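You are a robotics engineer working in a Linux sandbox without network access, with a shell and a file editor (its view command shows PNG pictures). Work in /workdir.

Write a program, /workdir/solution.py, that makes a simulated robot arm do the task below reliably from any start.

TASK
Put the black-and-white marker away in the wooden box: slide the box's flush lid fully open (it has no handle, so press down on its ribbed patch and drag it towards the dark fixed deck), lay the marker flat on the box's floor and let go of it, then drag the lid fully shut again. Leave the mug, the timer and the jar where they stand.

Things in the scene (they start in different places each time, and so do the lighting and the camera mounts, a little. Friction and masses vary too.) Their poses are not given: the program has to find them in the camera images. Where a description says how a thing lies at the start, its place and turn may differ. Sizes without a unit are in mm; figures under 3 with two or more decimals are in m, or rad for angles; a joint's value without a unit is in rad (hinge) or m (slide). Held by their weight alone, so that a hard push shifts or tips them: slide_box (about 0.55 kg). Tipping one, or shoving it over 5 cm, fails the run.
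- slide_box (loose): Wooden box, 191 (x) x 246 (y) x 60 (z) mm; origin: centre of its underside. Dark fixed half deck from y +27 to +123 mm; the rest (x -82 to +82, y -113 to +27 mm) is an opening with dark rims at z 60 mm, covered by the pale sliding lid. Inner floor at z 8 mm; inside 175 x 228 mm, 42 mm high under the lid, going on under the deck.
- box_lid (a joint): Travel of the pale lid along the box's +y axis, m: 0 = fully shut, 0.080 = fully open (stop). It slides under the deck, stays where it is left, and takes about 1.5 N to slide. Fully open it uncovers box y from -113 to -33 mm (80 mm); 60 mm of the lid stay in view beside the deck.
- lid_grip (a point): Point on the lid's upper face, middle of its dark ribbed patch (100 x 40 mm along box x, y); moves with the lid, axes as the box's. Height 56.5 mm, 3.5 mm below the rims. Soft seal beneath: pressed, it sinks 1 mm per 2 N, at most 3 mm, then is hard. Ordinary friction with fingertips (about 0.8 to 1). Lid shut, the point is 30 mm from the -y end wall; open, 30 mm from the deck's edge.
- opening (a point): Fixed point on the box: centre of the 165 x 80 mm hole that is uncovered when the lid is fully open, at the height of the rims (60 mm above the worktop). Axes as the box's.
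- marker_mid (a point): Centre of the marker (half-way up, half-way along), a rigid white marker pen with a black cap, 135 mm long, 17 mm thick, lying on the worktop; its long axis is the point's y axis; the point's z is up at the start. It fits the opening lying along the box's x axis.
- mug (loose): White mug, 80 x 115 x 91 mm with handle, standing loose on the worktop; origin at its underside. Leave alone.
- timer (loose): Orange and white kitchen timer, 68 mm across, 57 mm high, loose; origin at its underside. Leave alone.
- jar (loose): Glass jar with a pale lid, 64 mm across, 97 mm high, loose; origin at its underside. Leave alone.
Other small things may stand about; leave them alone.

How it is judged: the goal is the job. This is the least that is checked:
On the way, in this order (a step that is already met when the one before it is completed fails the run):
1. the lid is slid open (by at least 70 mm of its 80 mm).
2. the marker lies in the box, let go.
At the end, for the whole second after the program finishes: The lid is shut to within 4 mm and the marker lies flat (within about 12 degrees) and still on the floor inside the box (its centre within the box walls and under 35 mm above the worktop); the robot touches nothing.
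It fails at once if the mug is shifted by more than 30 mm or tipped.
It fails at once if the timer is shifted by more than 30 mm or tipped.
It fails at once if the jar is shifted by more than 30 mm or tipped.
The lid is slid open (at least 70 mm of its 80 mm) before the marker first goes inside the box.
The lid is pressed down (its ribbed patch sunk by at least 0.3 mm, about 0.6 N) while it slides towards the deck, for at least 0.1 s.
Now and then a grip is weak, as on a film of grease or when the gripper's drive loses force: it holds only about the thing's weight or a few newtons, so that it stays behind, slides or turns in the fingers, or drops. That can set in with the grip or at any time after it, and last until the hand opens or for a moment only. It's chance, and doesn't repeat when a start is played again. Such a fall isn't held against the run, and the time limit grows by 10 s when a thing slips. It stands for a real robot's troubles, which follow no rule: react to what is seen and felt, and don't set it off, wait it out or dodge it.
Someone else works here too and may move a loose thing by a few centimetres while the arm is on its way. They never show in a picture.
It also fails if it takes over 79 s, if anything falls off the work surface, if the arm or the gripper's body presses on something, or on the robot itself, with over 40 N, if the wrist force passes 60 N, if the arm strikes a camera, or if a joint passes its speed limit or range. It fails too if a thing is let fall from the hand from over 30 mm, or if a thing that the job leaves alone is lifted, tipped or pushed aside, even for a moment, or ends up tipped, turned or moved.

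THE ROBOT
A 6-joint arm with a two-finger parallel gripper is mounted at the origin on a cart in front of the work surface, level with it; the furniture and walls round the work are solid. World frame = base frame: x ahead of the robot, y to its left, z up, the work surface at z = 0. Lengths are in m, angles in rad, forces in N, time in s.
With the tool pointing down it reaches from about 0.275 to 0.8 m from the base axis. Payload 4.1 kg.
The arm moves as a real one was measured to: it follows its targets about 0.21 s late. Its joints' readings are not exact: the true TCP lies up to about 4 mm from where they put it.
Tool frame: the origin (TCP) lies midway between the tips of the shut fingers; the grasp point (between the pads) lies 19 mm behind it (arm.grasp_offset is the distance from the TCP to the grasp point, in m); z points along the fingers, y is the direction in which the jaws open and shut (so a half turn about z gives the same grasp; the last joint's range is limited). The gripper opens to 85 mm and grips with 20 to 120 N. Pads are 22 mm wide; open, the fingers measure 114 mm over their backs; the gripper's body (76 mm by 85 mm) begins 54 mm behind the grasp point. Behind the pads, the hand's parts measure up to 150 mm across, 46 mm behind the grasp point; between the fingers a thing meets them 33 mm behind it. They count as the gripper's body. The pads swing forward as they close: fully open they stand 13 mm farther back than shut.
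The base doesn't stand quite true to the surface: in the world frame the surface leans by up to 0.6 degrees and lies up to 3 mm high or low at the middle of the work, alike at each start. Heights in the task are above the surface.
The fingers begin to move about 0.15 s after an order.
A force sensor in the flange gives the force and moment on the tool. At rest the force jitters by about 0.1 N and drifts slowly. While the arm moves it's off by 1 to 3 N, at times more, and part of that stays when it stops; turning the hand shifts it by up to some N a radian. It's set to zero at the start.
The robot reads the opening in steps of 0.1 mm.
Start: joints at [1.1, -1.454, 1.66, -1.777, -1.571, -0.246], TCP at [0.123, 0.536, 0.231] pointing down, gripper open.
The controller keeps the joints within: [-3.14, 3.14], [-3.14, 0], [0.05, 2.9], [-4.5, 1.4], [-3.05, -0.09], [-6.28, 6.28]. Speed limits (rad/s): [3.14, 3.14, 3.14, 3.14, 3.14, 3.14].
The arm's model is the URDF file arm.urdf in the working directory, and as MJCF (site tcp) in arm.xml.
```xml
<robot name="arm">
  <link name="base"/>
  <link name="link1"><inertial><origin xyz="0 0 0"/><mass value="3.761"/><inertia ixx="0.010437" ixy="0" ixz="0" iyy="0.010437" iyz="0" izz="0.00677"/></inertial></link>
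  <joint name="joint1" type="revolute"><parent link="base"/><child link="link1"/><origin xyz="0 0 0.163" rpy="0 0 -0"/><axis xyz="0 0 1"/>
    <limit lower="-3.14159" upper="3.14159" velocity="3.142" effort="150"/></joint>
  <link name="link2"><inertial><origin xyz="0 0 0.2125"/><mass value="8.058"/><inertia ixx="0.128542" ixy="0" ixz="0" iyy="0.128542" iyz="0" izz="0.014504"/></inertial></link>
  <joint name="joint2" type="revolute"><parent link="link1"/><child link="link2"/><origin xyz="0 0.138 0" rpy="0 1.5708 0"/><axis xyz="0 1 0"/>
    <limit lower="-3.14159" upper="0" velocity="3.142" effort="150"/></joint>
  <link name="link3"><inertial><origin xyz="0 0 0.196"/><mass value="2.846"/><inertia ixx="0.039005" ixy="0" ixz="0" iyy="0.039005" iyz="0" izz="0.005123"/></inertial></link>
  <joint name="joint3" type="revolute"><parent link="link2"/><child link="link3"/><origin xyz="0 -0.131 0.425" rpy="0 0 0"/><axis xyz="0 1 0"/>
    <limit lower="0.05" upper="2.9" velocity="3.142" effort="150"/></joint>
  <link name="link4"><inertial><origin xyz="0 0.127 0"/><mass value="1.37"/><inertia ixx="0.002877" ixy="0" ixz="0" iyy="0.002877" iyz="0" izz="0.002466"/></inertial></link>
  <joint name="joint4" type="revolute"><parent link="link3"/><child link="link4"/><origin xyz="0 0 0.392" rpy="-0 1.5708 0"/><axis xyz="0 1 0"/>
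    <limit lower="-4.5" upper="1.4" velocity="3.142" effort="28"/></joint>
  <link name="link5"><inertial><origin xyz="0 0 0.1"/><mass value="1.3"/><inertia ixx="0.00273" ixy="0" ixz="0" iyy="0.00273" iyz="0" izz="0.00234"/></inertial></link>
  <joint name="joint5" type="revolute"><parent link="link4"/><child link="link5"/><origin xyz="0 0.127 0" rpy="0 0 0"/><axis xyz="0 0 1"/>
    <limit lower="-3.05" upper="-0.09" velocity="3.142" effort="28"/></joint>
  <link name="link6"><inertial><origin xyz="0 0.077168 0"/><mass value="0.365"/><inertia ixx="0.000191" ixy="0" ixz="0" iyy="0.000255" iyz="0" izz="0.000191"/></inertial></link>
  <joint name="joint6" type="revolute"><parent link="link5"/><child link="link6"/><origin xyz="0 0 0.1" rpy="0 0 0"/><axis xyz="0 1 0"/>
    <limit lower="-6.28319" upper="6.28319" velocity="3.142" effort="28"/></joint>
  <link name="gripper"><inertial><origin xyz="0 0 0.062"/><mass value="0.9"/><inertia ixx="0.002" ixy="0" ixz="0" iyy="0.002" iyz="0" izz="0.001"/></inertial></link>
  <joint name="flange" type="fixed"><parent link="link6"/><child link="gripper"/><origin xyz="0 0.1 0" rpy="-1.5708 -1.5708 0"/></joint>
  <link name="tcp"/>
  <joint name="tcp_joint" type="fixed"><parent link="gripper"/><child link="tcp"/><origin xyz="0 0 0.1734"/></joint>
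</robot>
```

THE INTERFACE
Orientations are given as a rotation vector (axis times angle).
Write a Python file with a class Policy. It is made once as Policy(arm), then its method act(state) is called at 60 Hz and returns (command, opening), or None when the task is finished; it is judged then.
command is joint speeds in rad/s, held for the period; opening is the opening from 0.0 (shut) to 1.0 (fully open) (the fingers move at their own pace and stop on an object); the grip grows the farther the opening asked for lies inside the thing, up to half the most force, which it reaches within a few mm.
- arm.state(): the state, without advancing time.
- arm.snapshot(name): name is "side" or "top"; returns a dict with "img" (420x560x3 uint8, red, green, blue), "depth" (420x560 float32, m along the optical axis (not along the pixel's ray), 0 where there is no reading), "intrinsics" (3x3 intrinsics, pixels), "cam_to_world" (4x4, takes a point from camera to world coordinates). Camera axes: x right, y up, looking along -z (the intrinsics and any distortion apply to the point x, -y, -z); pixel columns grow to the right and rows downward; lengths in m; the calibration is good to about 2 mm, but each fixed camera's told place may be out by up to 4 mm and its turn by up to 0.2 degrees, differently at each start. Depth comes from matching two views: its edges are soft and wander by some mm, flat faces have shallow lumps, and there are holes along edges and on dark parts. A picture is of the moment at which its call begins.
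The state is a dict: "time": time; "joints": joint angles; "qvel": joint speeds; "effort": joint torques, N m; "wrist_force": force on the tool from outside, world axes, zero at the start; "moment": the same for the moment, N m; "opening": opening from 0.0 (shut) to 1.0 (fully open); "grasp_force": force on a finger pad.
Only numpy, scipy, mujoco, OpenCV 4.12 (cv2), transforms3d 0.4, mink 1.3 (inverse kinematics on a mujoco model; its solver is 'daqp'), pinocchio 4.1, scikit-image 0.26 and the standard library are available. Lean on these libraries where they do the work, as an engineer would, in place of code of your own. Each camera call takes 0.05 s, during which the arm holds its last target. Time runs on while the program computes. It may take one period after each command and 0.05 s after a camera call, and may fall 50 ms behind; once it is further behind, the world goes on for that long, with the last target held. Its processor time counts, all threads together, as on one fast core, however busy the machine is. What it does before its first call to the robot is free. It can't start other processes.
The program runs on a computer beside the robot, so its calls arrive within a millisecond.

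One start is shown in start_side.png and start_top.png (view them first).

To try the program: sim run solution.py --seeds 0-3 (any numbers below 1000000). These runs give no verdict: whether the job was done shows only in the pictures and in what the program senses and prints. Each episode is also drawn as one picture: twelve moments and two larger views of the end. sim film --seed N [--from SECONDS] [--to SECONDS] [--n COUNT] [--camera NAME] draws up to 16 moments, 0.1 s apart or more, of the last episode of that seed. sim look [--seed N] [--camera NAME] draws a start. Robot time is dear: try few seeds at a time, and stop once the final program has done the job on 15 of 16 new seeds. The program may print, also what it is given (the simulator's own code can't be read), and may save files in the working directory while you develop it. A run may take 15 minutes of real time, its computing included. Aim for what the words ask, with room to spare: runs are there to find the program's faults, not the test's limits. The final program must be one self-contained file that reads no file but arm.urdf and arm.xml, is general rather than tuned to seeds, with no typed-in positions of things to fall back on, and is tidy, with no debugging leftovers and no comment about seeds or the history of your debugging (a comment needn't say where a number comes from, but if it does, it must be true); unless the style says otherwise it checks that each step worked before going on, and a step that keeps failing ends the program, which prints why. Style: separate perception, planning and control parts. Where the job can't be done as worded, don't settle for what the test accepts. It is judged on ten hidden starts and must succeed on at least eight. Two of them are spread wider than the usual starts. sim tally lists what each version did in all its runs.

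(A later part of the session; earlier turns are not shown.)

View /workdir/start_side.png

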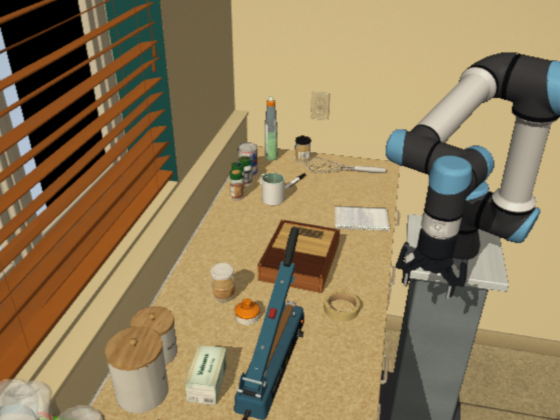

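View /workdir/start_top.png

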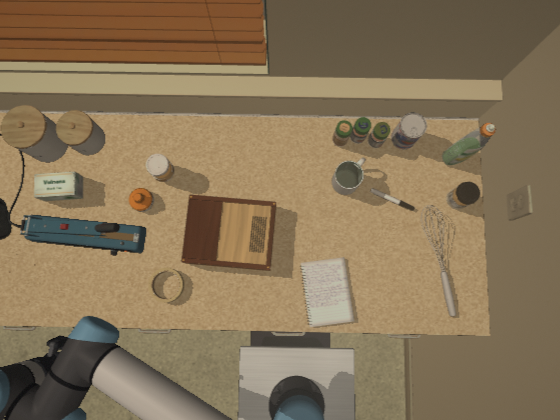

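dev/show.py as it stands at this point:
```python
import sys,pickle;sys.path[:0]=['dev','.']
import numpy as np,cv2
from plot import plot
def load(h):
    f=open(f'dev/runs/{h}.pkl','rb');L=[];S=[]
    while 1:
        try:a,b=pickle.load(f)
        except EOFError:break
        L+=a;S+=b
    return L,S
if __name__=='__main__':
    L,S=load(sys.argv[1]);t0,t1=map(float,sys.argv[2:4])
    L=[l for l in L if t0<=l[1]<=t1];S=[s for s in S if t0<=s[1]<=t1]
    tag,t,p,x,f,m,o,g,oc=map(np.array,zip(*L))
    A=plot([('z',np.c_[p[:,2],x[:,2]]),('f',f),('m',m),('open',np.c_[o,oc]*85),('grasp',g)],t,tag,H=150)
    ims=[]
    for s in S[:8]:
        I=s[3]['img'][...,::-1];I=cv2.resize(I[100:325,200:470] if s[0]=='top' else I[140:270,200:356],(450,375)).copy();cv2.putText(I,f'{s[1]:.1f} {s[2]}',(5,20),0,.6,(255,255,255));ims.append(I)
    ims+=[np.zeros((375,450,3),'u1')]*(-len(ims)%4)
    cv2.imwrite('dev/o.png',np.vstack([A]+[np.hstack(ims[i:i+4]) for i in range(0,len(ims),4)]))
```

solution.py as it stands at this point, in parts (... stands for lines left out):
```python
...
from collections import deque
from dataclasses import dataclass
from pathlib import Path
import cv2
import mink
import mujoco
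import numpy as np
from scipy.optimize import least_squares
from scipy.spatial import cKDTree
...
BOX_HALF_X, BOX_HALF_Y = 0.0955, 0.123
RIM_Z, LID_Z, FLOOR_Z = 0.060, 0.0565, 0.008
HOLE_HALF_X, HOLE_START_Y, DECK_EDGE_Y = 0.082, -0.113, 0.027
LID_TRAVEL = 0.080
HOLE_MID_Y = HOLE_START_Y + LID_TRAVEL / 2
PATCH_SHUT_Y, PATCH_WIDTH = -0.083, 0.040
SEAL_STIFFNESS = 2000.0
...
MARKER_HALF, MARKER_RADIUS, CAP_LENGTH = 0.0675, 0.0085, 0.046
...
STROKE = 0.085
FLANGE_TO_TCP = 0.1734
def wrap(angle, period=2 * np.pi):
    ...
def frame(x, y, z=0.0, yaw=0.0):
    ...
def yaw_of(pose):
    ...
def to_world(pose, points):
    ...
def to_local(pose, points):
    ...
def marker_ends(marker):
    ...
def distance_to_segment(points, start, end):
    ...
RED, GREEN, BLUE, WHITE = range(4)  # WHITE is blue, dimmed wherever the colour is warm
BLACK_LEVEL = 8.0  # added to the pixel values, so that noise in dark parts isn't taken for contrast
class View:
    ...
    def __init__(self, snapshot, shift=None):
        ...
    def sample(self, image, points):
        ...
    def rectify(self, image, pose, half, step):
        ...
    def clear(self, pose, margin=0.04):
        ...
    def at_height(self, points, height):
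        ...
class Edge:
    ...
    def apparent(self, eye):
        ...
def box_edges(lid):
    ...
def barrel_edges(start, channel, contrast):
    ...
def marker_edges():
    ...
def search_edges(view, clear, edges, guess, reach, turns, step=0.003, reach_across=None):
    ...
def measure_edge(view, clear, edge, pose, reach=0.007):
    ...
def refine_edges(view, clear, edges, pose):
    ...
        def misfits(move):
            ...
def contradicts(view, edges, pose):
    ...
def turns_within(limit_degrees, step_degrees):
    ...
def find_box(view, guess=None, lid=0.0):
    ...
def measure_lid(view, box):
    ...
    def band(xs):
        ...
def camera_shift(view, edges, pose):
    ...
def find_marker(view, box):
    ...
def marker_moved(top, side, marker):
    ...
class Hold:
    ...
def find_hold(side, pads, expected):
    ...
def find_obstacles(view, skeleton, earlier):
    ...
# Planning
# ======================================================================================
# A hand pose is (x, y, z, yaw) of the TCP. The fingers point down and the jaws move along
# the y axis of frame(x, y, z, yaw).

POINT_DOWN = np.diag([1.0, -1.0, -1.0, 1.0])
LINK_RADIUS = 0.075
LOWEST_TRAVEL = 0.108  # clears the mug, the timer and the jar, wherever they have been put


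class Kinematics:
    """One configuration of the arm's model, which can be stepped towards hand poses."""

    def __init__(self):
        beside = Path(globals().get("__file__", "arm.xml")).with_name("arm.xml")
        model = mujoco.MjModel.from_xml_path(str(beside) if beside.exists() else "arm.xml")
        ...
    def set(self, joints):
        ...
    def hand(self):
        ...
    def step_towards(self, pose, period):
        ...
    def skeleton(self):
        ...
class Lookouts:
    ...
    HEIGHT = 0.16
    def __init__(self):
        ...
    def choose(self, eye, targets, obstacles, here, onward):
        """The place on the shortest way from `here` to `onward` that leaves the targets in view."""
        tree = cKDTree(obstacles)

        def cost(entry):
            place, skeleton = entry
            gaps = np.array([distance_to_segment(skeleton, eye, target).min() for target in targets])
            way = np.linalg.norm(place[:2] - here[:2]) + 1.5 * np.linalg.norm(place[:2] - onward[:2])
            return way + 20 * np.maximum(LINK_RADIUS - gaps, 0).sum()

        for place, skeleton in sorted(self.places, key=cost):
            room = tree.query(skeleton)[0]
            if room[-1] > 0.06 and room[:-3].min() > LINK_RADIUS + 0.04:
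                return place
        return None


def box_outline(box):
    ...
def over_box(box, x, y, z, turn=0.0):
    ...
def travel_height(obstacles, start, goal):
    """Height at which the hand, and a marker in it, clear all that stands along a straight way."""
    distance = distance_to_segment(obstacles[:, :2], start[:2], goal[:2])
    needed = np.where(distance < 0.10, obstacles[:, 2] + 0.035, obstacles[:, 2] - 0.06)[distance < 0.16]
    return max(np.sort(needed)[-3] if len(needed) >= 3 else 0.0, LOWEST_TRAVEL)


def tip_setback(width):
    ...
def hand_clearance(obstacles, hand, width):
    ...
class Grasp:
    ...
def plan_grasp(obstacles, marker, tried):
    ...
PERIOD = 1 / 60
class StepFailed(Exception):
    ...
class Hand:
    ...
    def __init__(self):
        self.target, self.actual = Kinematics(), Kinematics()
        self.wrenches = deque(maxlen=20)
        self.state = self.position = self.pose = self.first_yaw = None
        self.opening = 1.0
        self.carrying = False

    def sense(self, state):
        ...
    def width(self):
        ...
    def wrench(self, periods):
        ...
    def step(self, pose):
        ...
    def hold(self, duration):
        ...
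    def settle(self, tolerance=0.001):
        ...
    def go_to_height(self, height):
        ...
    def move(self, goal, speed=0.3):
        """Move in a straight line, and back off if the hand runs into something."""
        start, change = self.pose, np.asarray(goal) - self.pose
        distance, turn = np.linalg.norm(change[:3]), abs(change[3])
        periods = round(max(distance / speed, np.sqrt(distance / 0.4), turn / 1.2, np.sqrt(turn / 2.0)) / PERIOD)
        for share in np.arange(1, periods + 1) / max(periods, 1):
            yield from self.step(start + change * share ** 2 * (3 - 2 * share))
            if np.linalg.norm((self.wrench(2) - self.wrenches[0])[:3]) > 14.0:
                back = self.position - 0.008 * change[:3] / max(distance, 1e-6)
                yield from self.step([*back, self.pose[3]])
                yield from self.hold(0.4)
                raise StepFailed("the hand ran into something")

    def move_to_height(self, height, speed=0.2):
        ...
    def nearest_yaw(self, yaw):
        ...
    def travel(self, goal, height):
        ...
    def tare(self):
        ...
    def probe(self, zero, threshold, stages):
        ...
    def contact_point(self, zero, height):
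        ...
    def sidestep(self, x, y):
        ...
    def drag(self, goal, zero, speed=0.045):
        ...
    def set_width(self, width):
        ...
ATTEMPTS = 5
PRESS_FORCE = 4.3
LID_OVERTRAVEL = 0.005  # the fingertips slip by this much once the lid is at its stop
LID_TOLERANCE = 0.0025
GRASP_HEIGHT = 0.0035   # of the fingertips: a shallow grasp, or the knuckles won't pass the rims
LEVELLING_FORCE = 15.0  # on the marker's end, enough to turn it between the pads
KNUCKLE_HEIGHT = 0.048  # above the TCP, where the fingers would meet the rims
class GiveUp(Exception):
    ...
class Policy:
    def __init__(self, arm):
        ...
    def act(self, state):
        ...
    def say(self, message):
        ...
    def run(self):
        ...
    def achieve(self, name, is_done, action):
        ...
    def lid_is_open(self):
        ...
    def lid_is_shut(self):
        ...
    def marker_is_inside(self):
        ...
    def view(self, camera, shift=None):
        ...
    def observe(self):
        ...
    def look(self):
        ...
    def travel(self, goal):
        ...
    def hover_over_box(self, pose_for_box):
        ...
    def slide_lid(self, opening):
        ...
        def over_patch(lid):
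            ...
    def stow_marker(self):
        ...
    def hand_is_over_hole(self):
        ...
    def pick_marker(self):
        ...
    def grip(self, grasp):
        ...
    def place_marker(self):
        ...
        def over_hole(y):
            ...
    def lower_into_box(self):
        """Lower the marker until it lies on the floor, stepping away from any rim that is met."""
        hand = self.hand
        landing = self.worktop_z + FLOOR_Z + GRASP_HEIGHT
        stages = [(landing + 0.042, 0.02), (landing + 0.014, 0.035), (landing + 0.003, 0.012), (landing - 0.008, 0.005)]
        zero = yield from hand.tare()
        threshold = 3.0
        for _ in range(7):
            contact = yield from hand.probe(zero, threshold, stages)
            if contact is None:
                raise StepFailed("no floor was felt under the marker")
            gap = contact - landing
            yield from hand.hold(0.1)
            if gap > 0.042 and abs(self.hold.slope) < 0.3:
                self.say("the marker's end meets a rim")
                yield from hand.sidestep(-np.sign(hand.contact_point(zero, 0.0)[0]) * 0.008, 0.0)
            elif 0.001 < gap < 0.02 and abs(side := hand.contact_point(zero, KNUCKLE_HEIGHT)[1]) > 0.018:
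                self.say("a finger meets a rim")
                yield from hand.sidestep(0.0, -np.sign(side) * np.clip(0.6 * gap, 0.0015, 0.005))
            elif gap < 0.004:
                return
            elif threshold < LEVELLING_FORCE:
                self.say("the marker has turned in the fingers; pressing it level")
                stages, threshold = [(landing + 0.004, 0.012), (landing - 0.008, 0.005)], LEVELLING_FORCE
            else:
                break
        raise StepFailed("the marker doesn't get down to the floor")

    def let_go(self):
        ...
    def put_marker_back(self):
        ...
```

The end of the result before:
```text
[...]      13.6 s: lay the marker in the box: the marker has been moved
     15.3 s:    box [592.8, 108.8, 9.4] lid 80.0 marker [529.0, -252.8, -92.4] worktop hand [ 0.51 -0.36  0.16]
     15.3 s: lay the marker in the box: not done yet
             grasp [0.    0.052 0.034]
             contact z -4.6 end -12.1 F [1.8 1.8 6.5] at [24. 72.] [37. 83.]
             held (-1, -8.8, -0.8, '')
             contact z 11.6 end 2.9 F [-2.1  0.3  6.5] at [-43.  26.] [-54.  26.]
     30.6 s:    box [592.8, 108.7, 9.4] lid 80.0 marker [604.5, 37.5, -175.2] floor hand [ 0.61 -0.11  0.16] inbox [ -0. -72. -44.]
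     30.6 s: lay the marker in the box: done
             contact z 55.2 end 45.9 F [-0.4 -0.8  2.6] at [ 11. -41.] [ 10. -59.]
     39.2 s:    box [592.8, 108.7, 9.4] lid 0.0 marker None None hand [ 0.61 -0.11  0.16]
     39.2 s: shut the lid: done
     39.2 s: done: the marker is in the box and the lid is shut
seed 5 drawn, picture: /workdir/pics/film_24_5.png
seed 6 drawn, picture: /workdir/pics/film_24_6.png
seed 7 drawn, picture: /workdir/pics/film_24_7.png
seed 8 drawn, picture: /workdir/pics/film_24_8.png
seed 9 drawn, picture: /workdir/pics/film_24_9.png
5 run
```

```bash
cd /workdir; python dev/show.py ccc0f41c 13 23; cp dev/o.png dev/o2.png; python dev/show.py 7047c78f 20 30; python - <<'E'
import sys;sys.path[:0]=['dev','.']
from show import *
np.set_printoptions(precision=4,suppress=True)
for h in('ccc0f41c','7047c78f'):
    L,S=load(h)
    for l in L[-40::4]:print(l[0],round(l[1],2),l[2],l[3],l[4].round(1),round(l[6]*85,1),round(l[7],1))
    print(S[-1][5])
E
```

View /workdir/dev/o2.png

View /workdir/pics/film_24_8.png

```text
set_width 21.23 [ 0.3866 -0.198   0.0032  0.4659] [ 0.3866 -0.198   0.0031] [ 3.4 -0.8 -0.1] 23.8 0.0
set_width 21.29 [ 0.3866 -0.198   0.0032  0.4659] [ 0.3866 -0.198   0.0032] [ 0.9  1.8 12.6] 14.2 31.5
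set_width 21.36 [ 0.3866 -0.198   0.0032  0.4659] [ 0.3868 -0.1982  0.0034] [ 2.8 -0.   4.6] 13.0 58.5
hover_over_box 21.43 [ 0.3866 -0.198   0.0059  0.4659] [ 0.3868 -0.1982  0.0034] [ 3.1 -0.7  4.7] 13.0 58.5
hover_over_box 21.49 [ 0.3866 -0.198   0.0168  0.4659] [ 0.3867 -0.1981  0.0035] [ 2.8 -0.7 -0.4] 13.0 58.5
hover_over_box 21.56 [ 0.3866 -0.198   0.0334  0.4659] [ 0.3865 -0.1979  0.0051] [ 2.3 -0.1 -1. ] 13.0 58.5
hover_over_box 21.62 [ 0.3864 -0.1979  0.0007  0.4659] [ 0.3864 -0.1979  0.0105] [ 2.7  0.1 -1.7] 13.0 58.5
hover_over_box 21.69 [ 0.3864 -0.1979  0.0007  0.4659] [ 0.3866 -0.1982  0.0183] [ 2.7 -0.3  4. ] 13.0 58.5
hover_over_box 21.76 [ 0.3864 -0.1979  0.0007  0.4659] [ 0.387  -0.1984  0.0166] [ 3.5 -1.3  1.4] 13.0 58.5
hover_over_box 21.82 [ 0.3864 -0.1979  0.0007  0.4659] [ 0.3866 -0.1981  0.0111] [ 4.5  0.2 -0.1] 13.0 58.5
[-0.787  -1.4967  2.2653 -2.3391 -1.5708 -1.2528]
set_width 28.21 [ 0.4276 -0.2783  0.0026  1.6538] [ 0.4276 -0.2783  0.0026] [ 1.9 -0.6 -0.2] 18.9 0.0
set_width 28.27 [ 0.4276 -0.2783  0.0026  1.6538] [ 0.4278 -0.2785  0.0029] [1.5 0.7 3.9] 13.1 58.5
hover_over_box 28.34 [ 0.4276 -0.2783  0.0029  1.6538] [ 0.4278 -0.2785  0.0029] [ 1.8 -0.3  3.7] 13.1 58.5
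hover_over_box 28.41 [ 0.4276 -0.2783  0.0095  1.6538] [ 0.4278 -0.2785  0.0029] [ 2.  -0.1  2.8] 13.1 58.5
hover_over_box 28.48 [ 0.4276 -0.2783  0.0229  1.6538] [ 0.4276 -0.2783  0.0033] [ 2.  -0.7 -1.5] 13.1 58.5
hover_over_box 28.54 [ 0.4276 -0.2783  0.0407  1.6538] [ 0.4275 -0.2782  0.0065] [ 2.4  0.1 -2.9] 13.1 58.5
hover_over_box 28.61 [ 0.4275 -0.2782 -0.0001  1.6538] [ 0.4275 -0.2782  0.0136] [ 2.1 -0.2 -0.9] 13.1 58.5
hover_over_box 28.68 [ 0.4275 -0.2782 -0.0001  1.6538] [ 0.4281 -0.2789  0.0168] [ 1.9 -0.8  2.2] 13.1 58.5
hover_over_box 28.74 [ 0.4275 -0.2782 -0.0001  1.6538] [ 0.4278 -0.2785  0.0118] [ 1.3 -2.3 -0.3] 13.1 58.5
hover_over_box 28.81 [ 0.4275 -0.2782 -0.0001  1.6538] [ 0.4275 -0.2782  0.0071] [ 1.6 -0.9 -0.3] 13.1 58.5
[-0.8427 -1.3309  2.0635 -2.3031 -1.5708 -2.4965]
```

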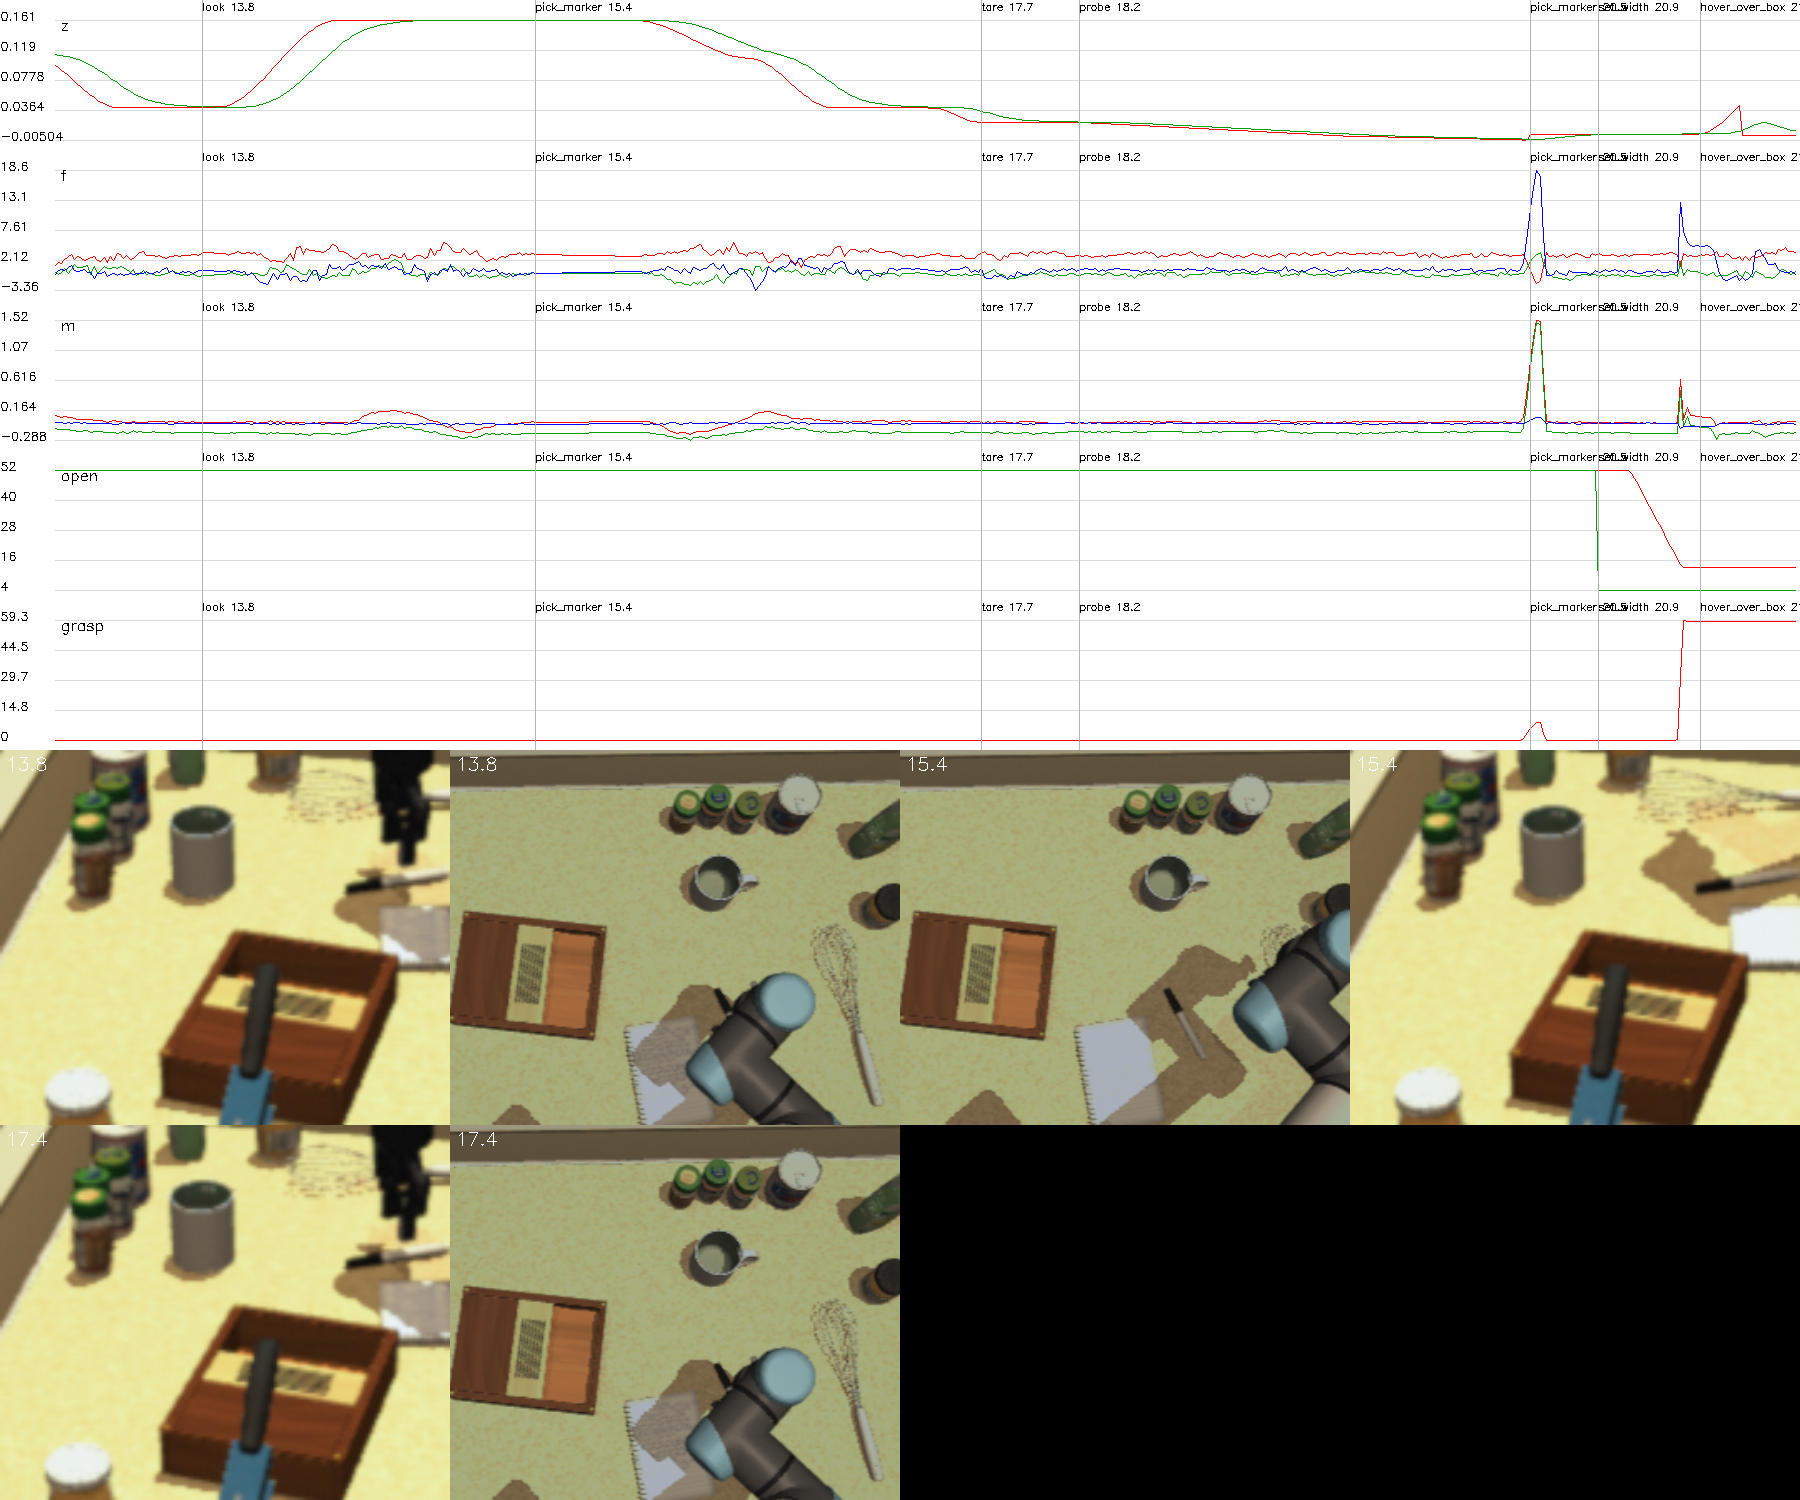

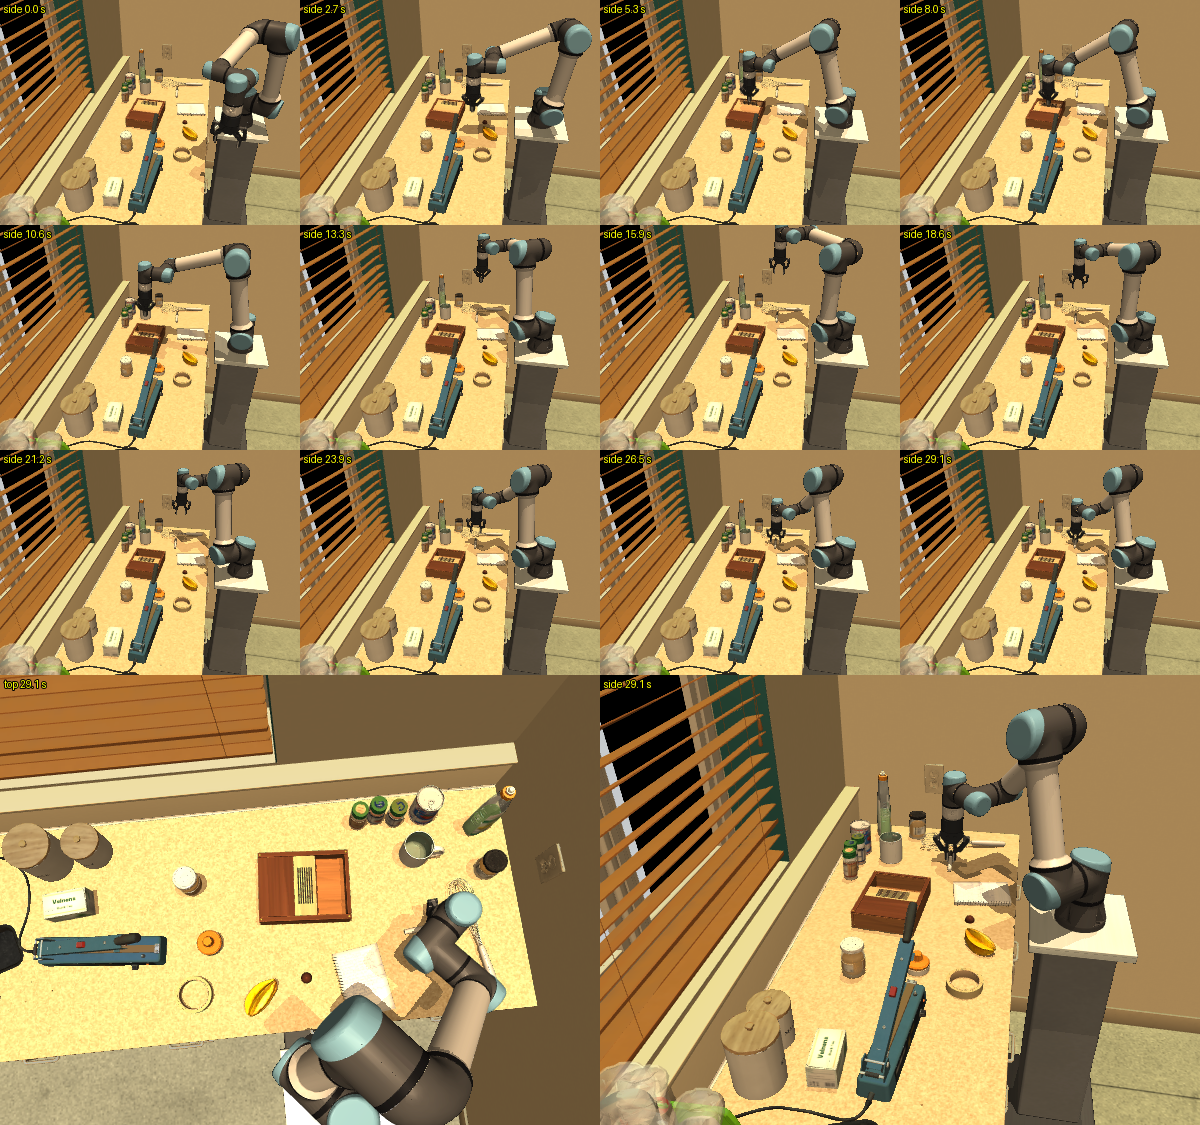

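```bash
cd /workdir; python - <<'E'
exec(open('dev/ed.py').read())
cut("            if np.linalg.norm((self.wrench(2) - self.wrenches[0])","                yield from self.hold(0.4)",'''            push = (self.wrench(2) - np.median(self.wrenches, axis=0))[:3]
            if np.linalg.norm(push) > 14.0 and push @ change[:3] <= 0:
                back = self.position + 0.005 * push / np.linalg.norm(push)
                yield from self.step([*back[:2], max(back[2], self.position[2]), self.pose[3]])
''')
rep("deque(maxlen=20)","deque(maxlen=30)")
rep("obstacles[:, 2] - 0.06)[distance < 0.16]","obstacles[:, 2] - 0.04)[distance < 0.13]")
rep("    return max(np.sort(needed)[-3] if len(needed) >= 3 else 0.0, LOWEST_TRAVEL)","    return np.clip(np.sort(needed)[-3] if len(needed) >= 3 else 0.0, LOWEST_TRAVEL, HIGHEST_TRAVEL)")
rep("wherever they have been put\n","wherever they have been put\nHIGHEST_TRAVEL = 0.36  # what asks for more is a wall\n")
rep('''            room = tree.query(skeleton)[0]
            if room[-1] > 0.06 and room[:-3].min() > LINK_RADIUS + 0.04:''','''            roomy = tree.query(skeleton[:-3])[0].min() > LINK_RADIUS + 0.04
            if roomy and travel_height(obstacles, place, place) <= self.HEIGHT:''')
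rep("elif 0.001 < gap < 0.02 and","elif 0.0015 + 0.0007 * attempt < gap < 0.02 and")
rep("        for _ in range(7):\n","        for attempt in range(7):\n")
rep("elif gap < 0.004:","elif gap < 0.005:")
save()
E
cat > dev/t7.py <<'E'
import sys,glob;sys.path[:0]=['dev','.']
from show import *
from solution import *
for f in sorted(glob.glob('dev/runs/*.pkl')):
    L,S=load(f[9:17]);b=None
    for i,s in enumerate(S[:-1]):
        if s[0]=='top' and S[i+1][0]=='side' and s[4][2]>.15:
            v=View(s[3]);b=find_box(v,b,0 if b is None else .08)
            if b is None: break
            m,_=find_marker(v,b);sh=None if m is None else camera_shift(View(S[i+1][3]),marker_edges(),m)
        if s[0]=='side' and s[4][2]<.05:
            sv=View(s[3],sh);c=sv.clear(m);seen,sc=search_edges(sv,c,marker_edges(),m,.06,turns_within(40,5));r=refine_edges(sv,c,marker_edges(),seen)
            g=lambda p:((to_local(m,marker_ends(p))-[[-MARKER_HALF,0,0],[MARKER_HALF,0,0]])[:,:2].ravel()*1000).round()
            print(f[9:17],round(s[1],1),round(sc,2),g(seen),g(r),contradicts(View(S[i+1][3]),marker_edges(),m))
E
python dev/t7.py
```

```text
3f16f5ca 13.6 0.6 [  9. -18.   9. -18.] [  3. -19.   3. -17.] False
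3f16f5ca 17.2 0.73 [-6. -0. -6. -0.] [-7. -3. -7.  2.] False
62cfb39c 13.5 0.77 [ 3. -0.  3.  0.] [-1. -0. -1.  0.] False
7047c78f 17.5 0.84 [15. -9. 15. -9.] [ 14. -12.  14.  -9.] True
7047c78f 24.4 0.85 [ 0.  0.  0. -0.] [ 1.  0.  1. -1.] False
bcf1fc47 14.6 0.55 [ 1.  9.  0. -3.] [2. 2. 2. 0.] False
ccc0f41c 13.8 0.81 [ 3.  0.  2. 12.] [-1. -4. -1.  5.] False
ccc0f41c 17.4 0.82 [ 3. -3.  2.  9.] [-2. -4. -2.  4.] False
d530e747 13.8 0.52 [ 44.  52.  26. -16.] [ 42.  56.  21. -17.] False
d7c2df9b 14.3 0.87 [ 0. -0.  0.  0.] [ 1.  2.  1. -2.] False
f344872c 13.2 0.74 [ 5. 10.  4. 21.] [-2. 13. -2. 14.] False
f344872c 16.8 0.77 [-3.  6. -3. -6.] [-4.  2. -4. -2.] False
```

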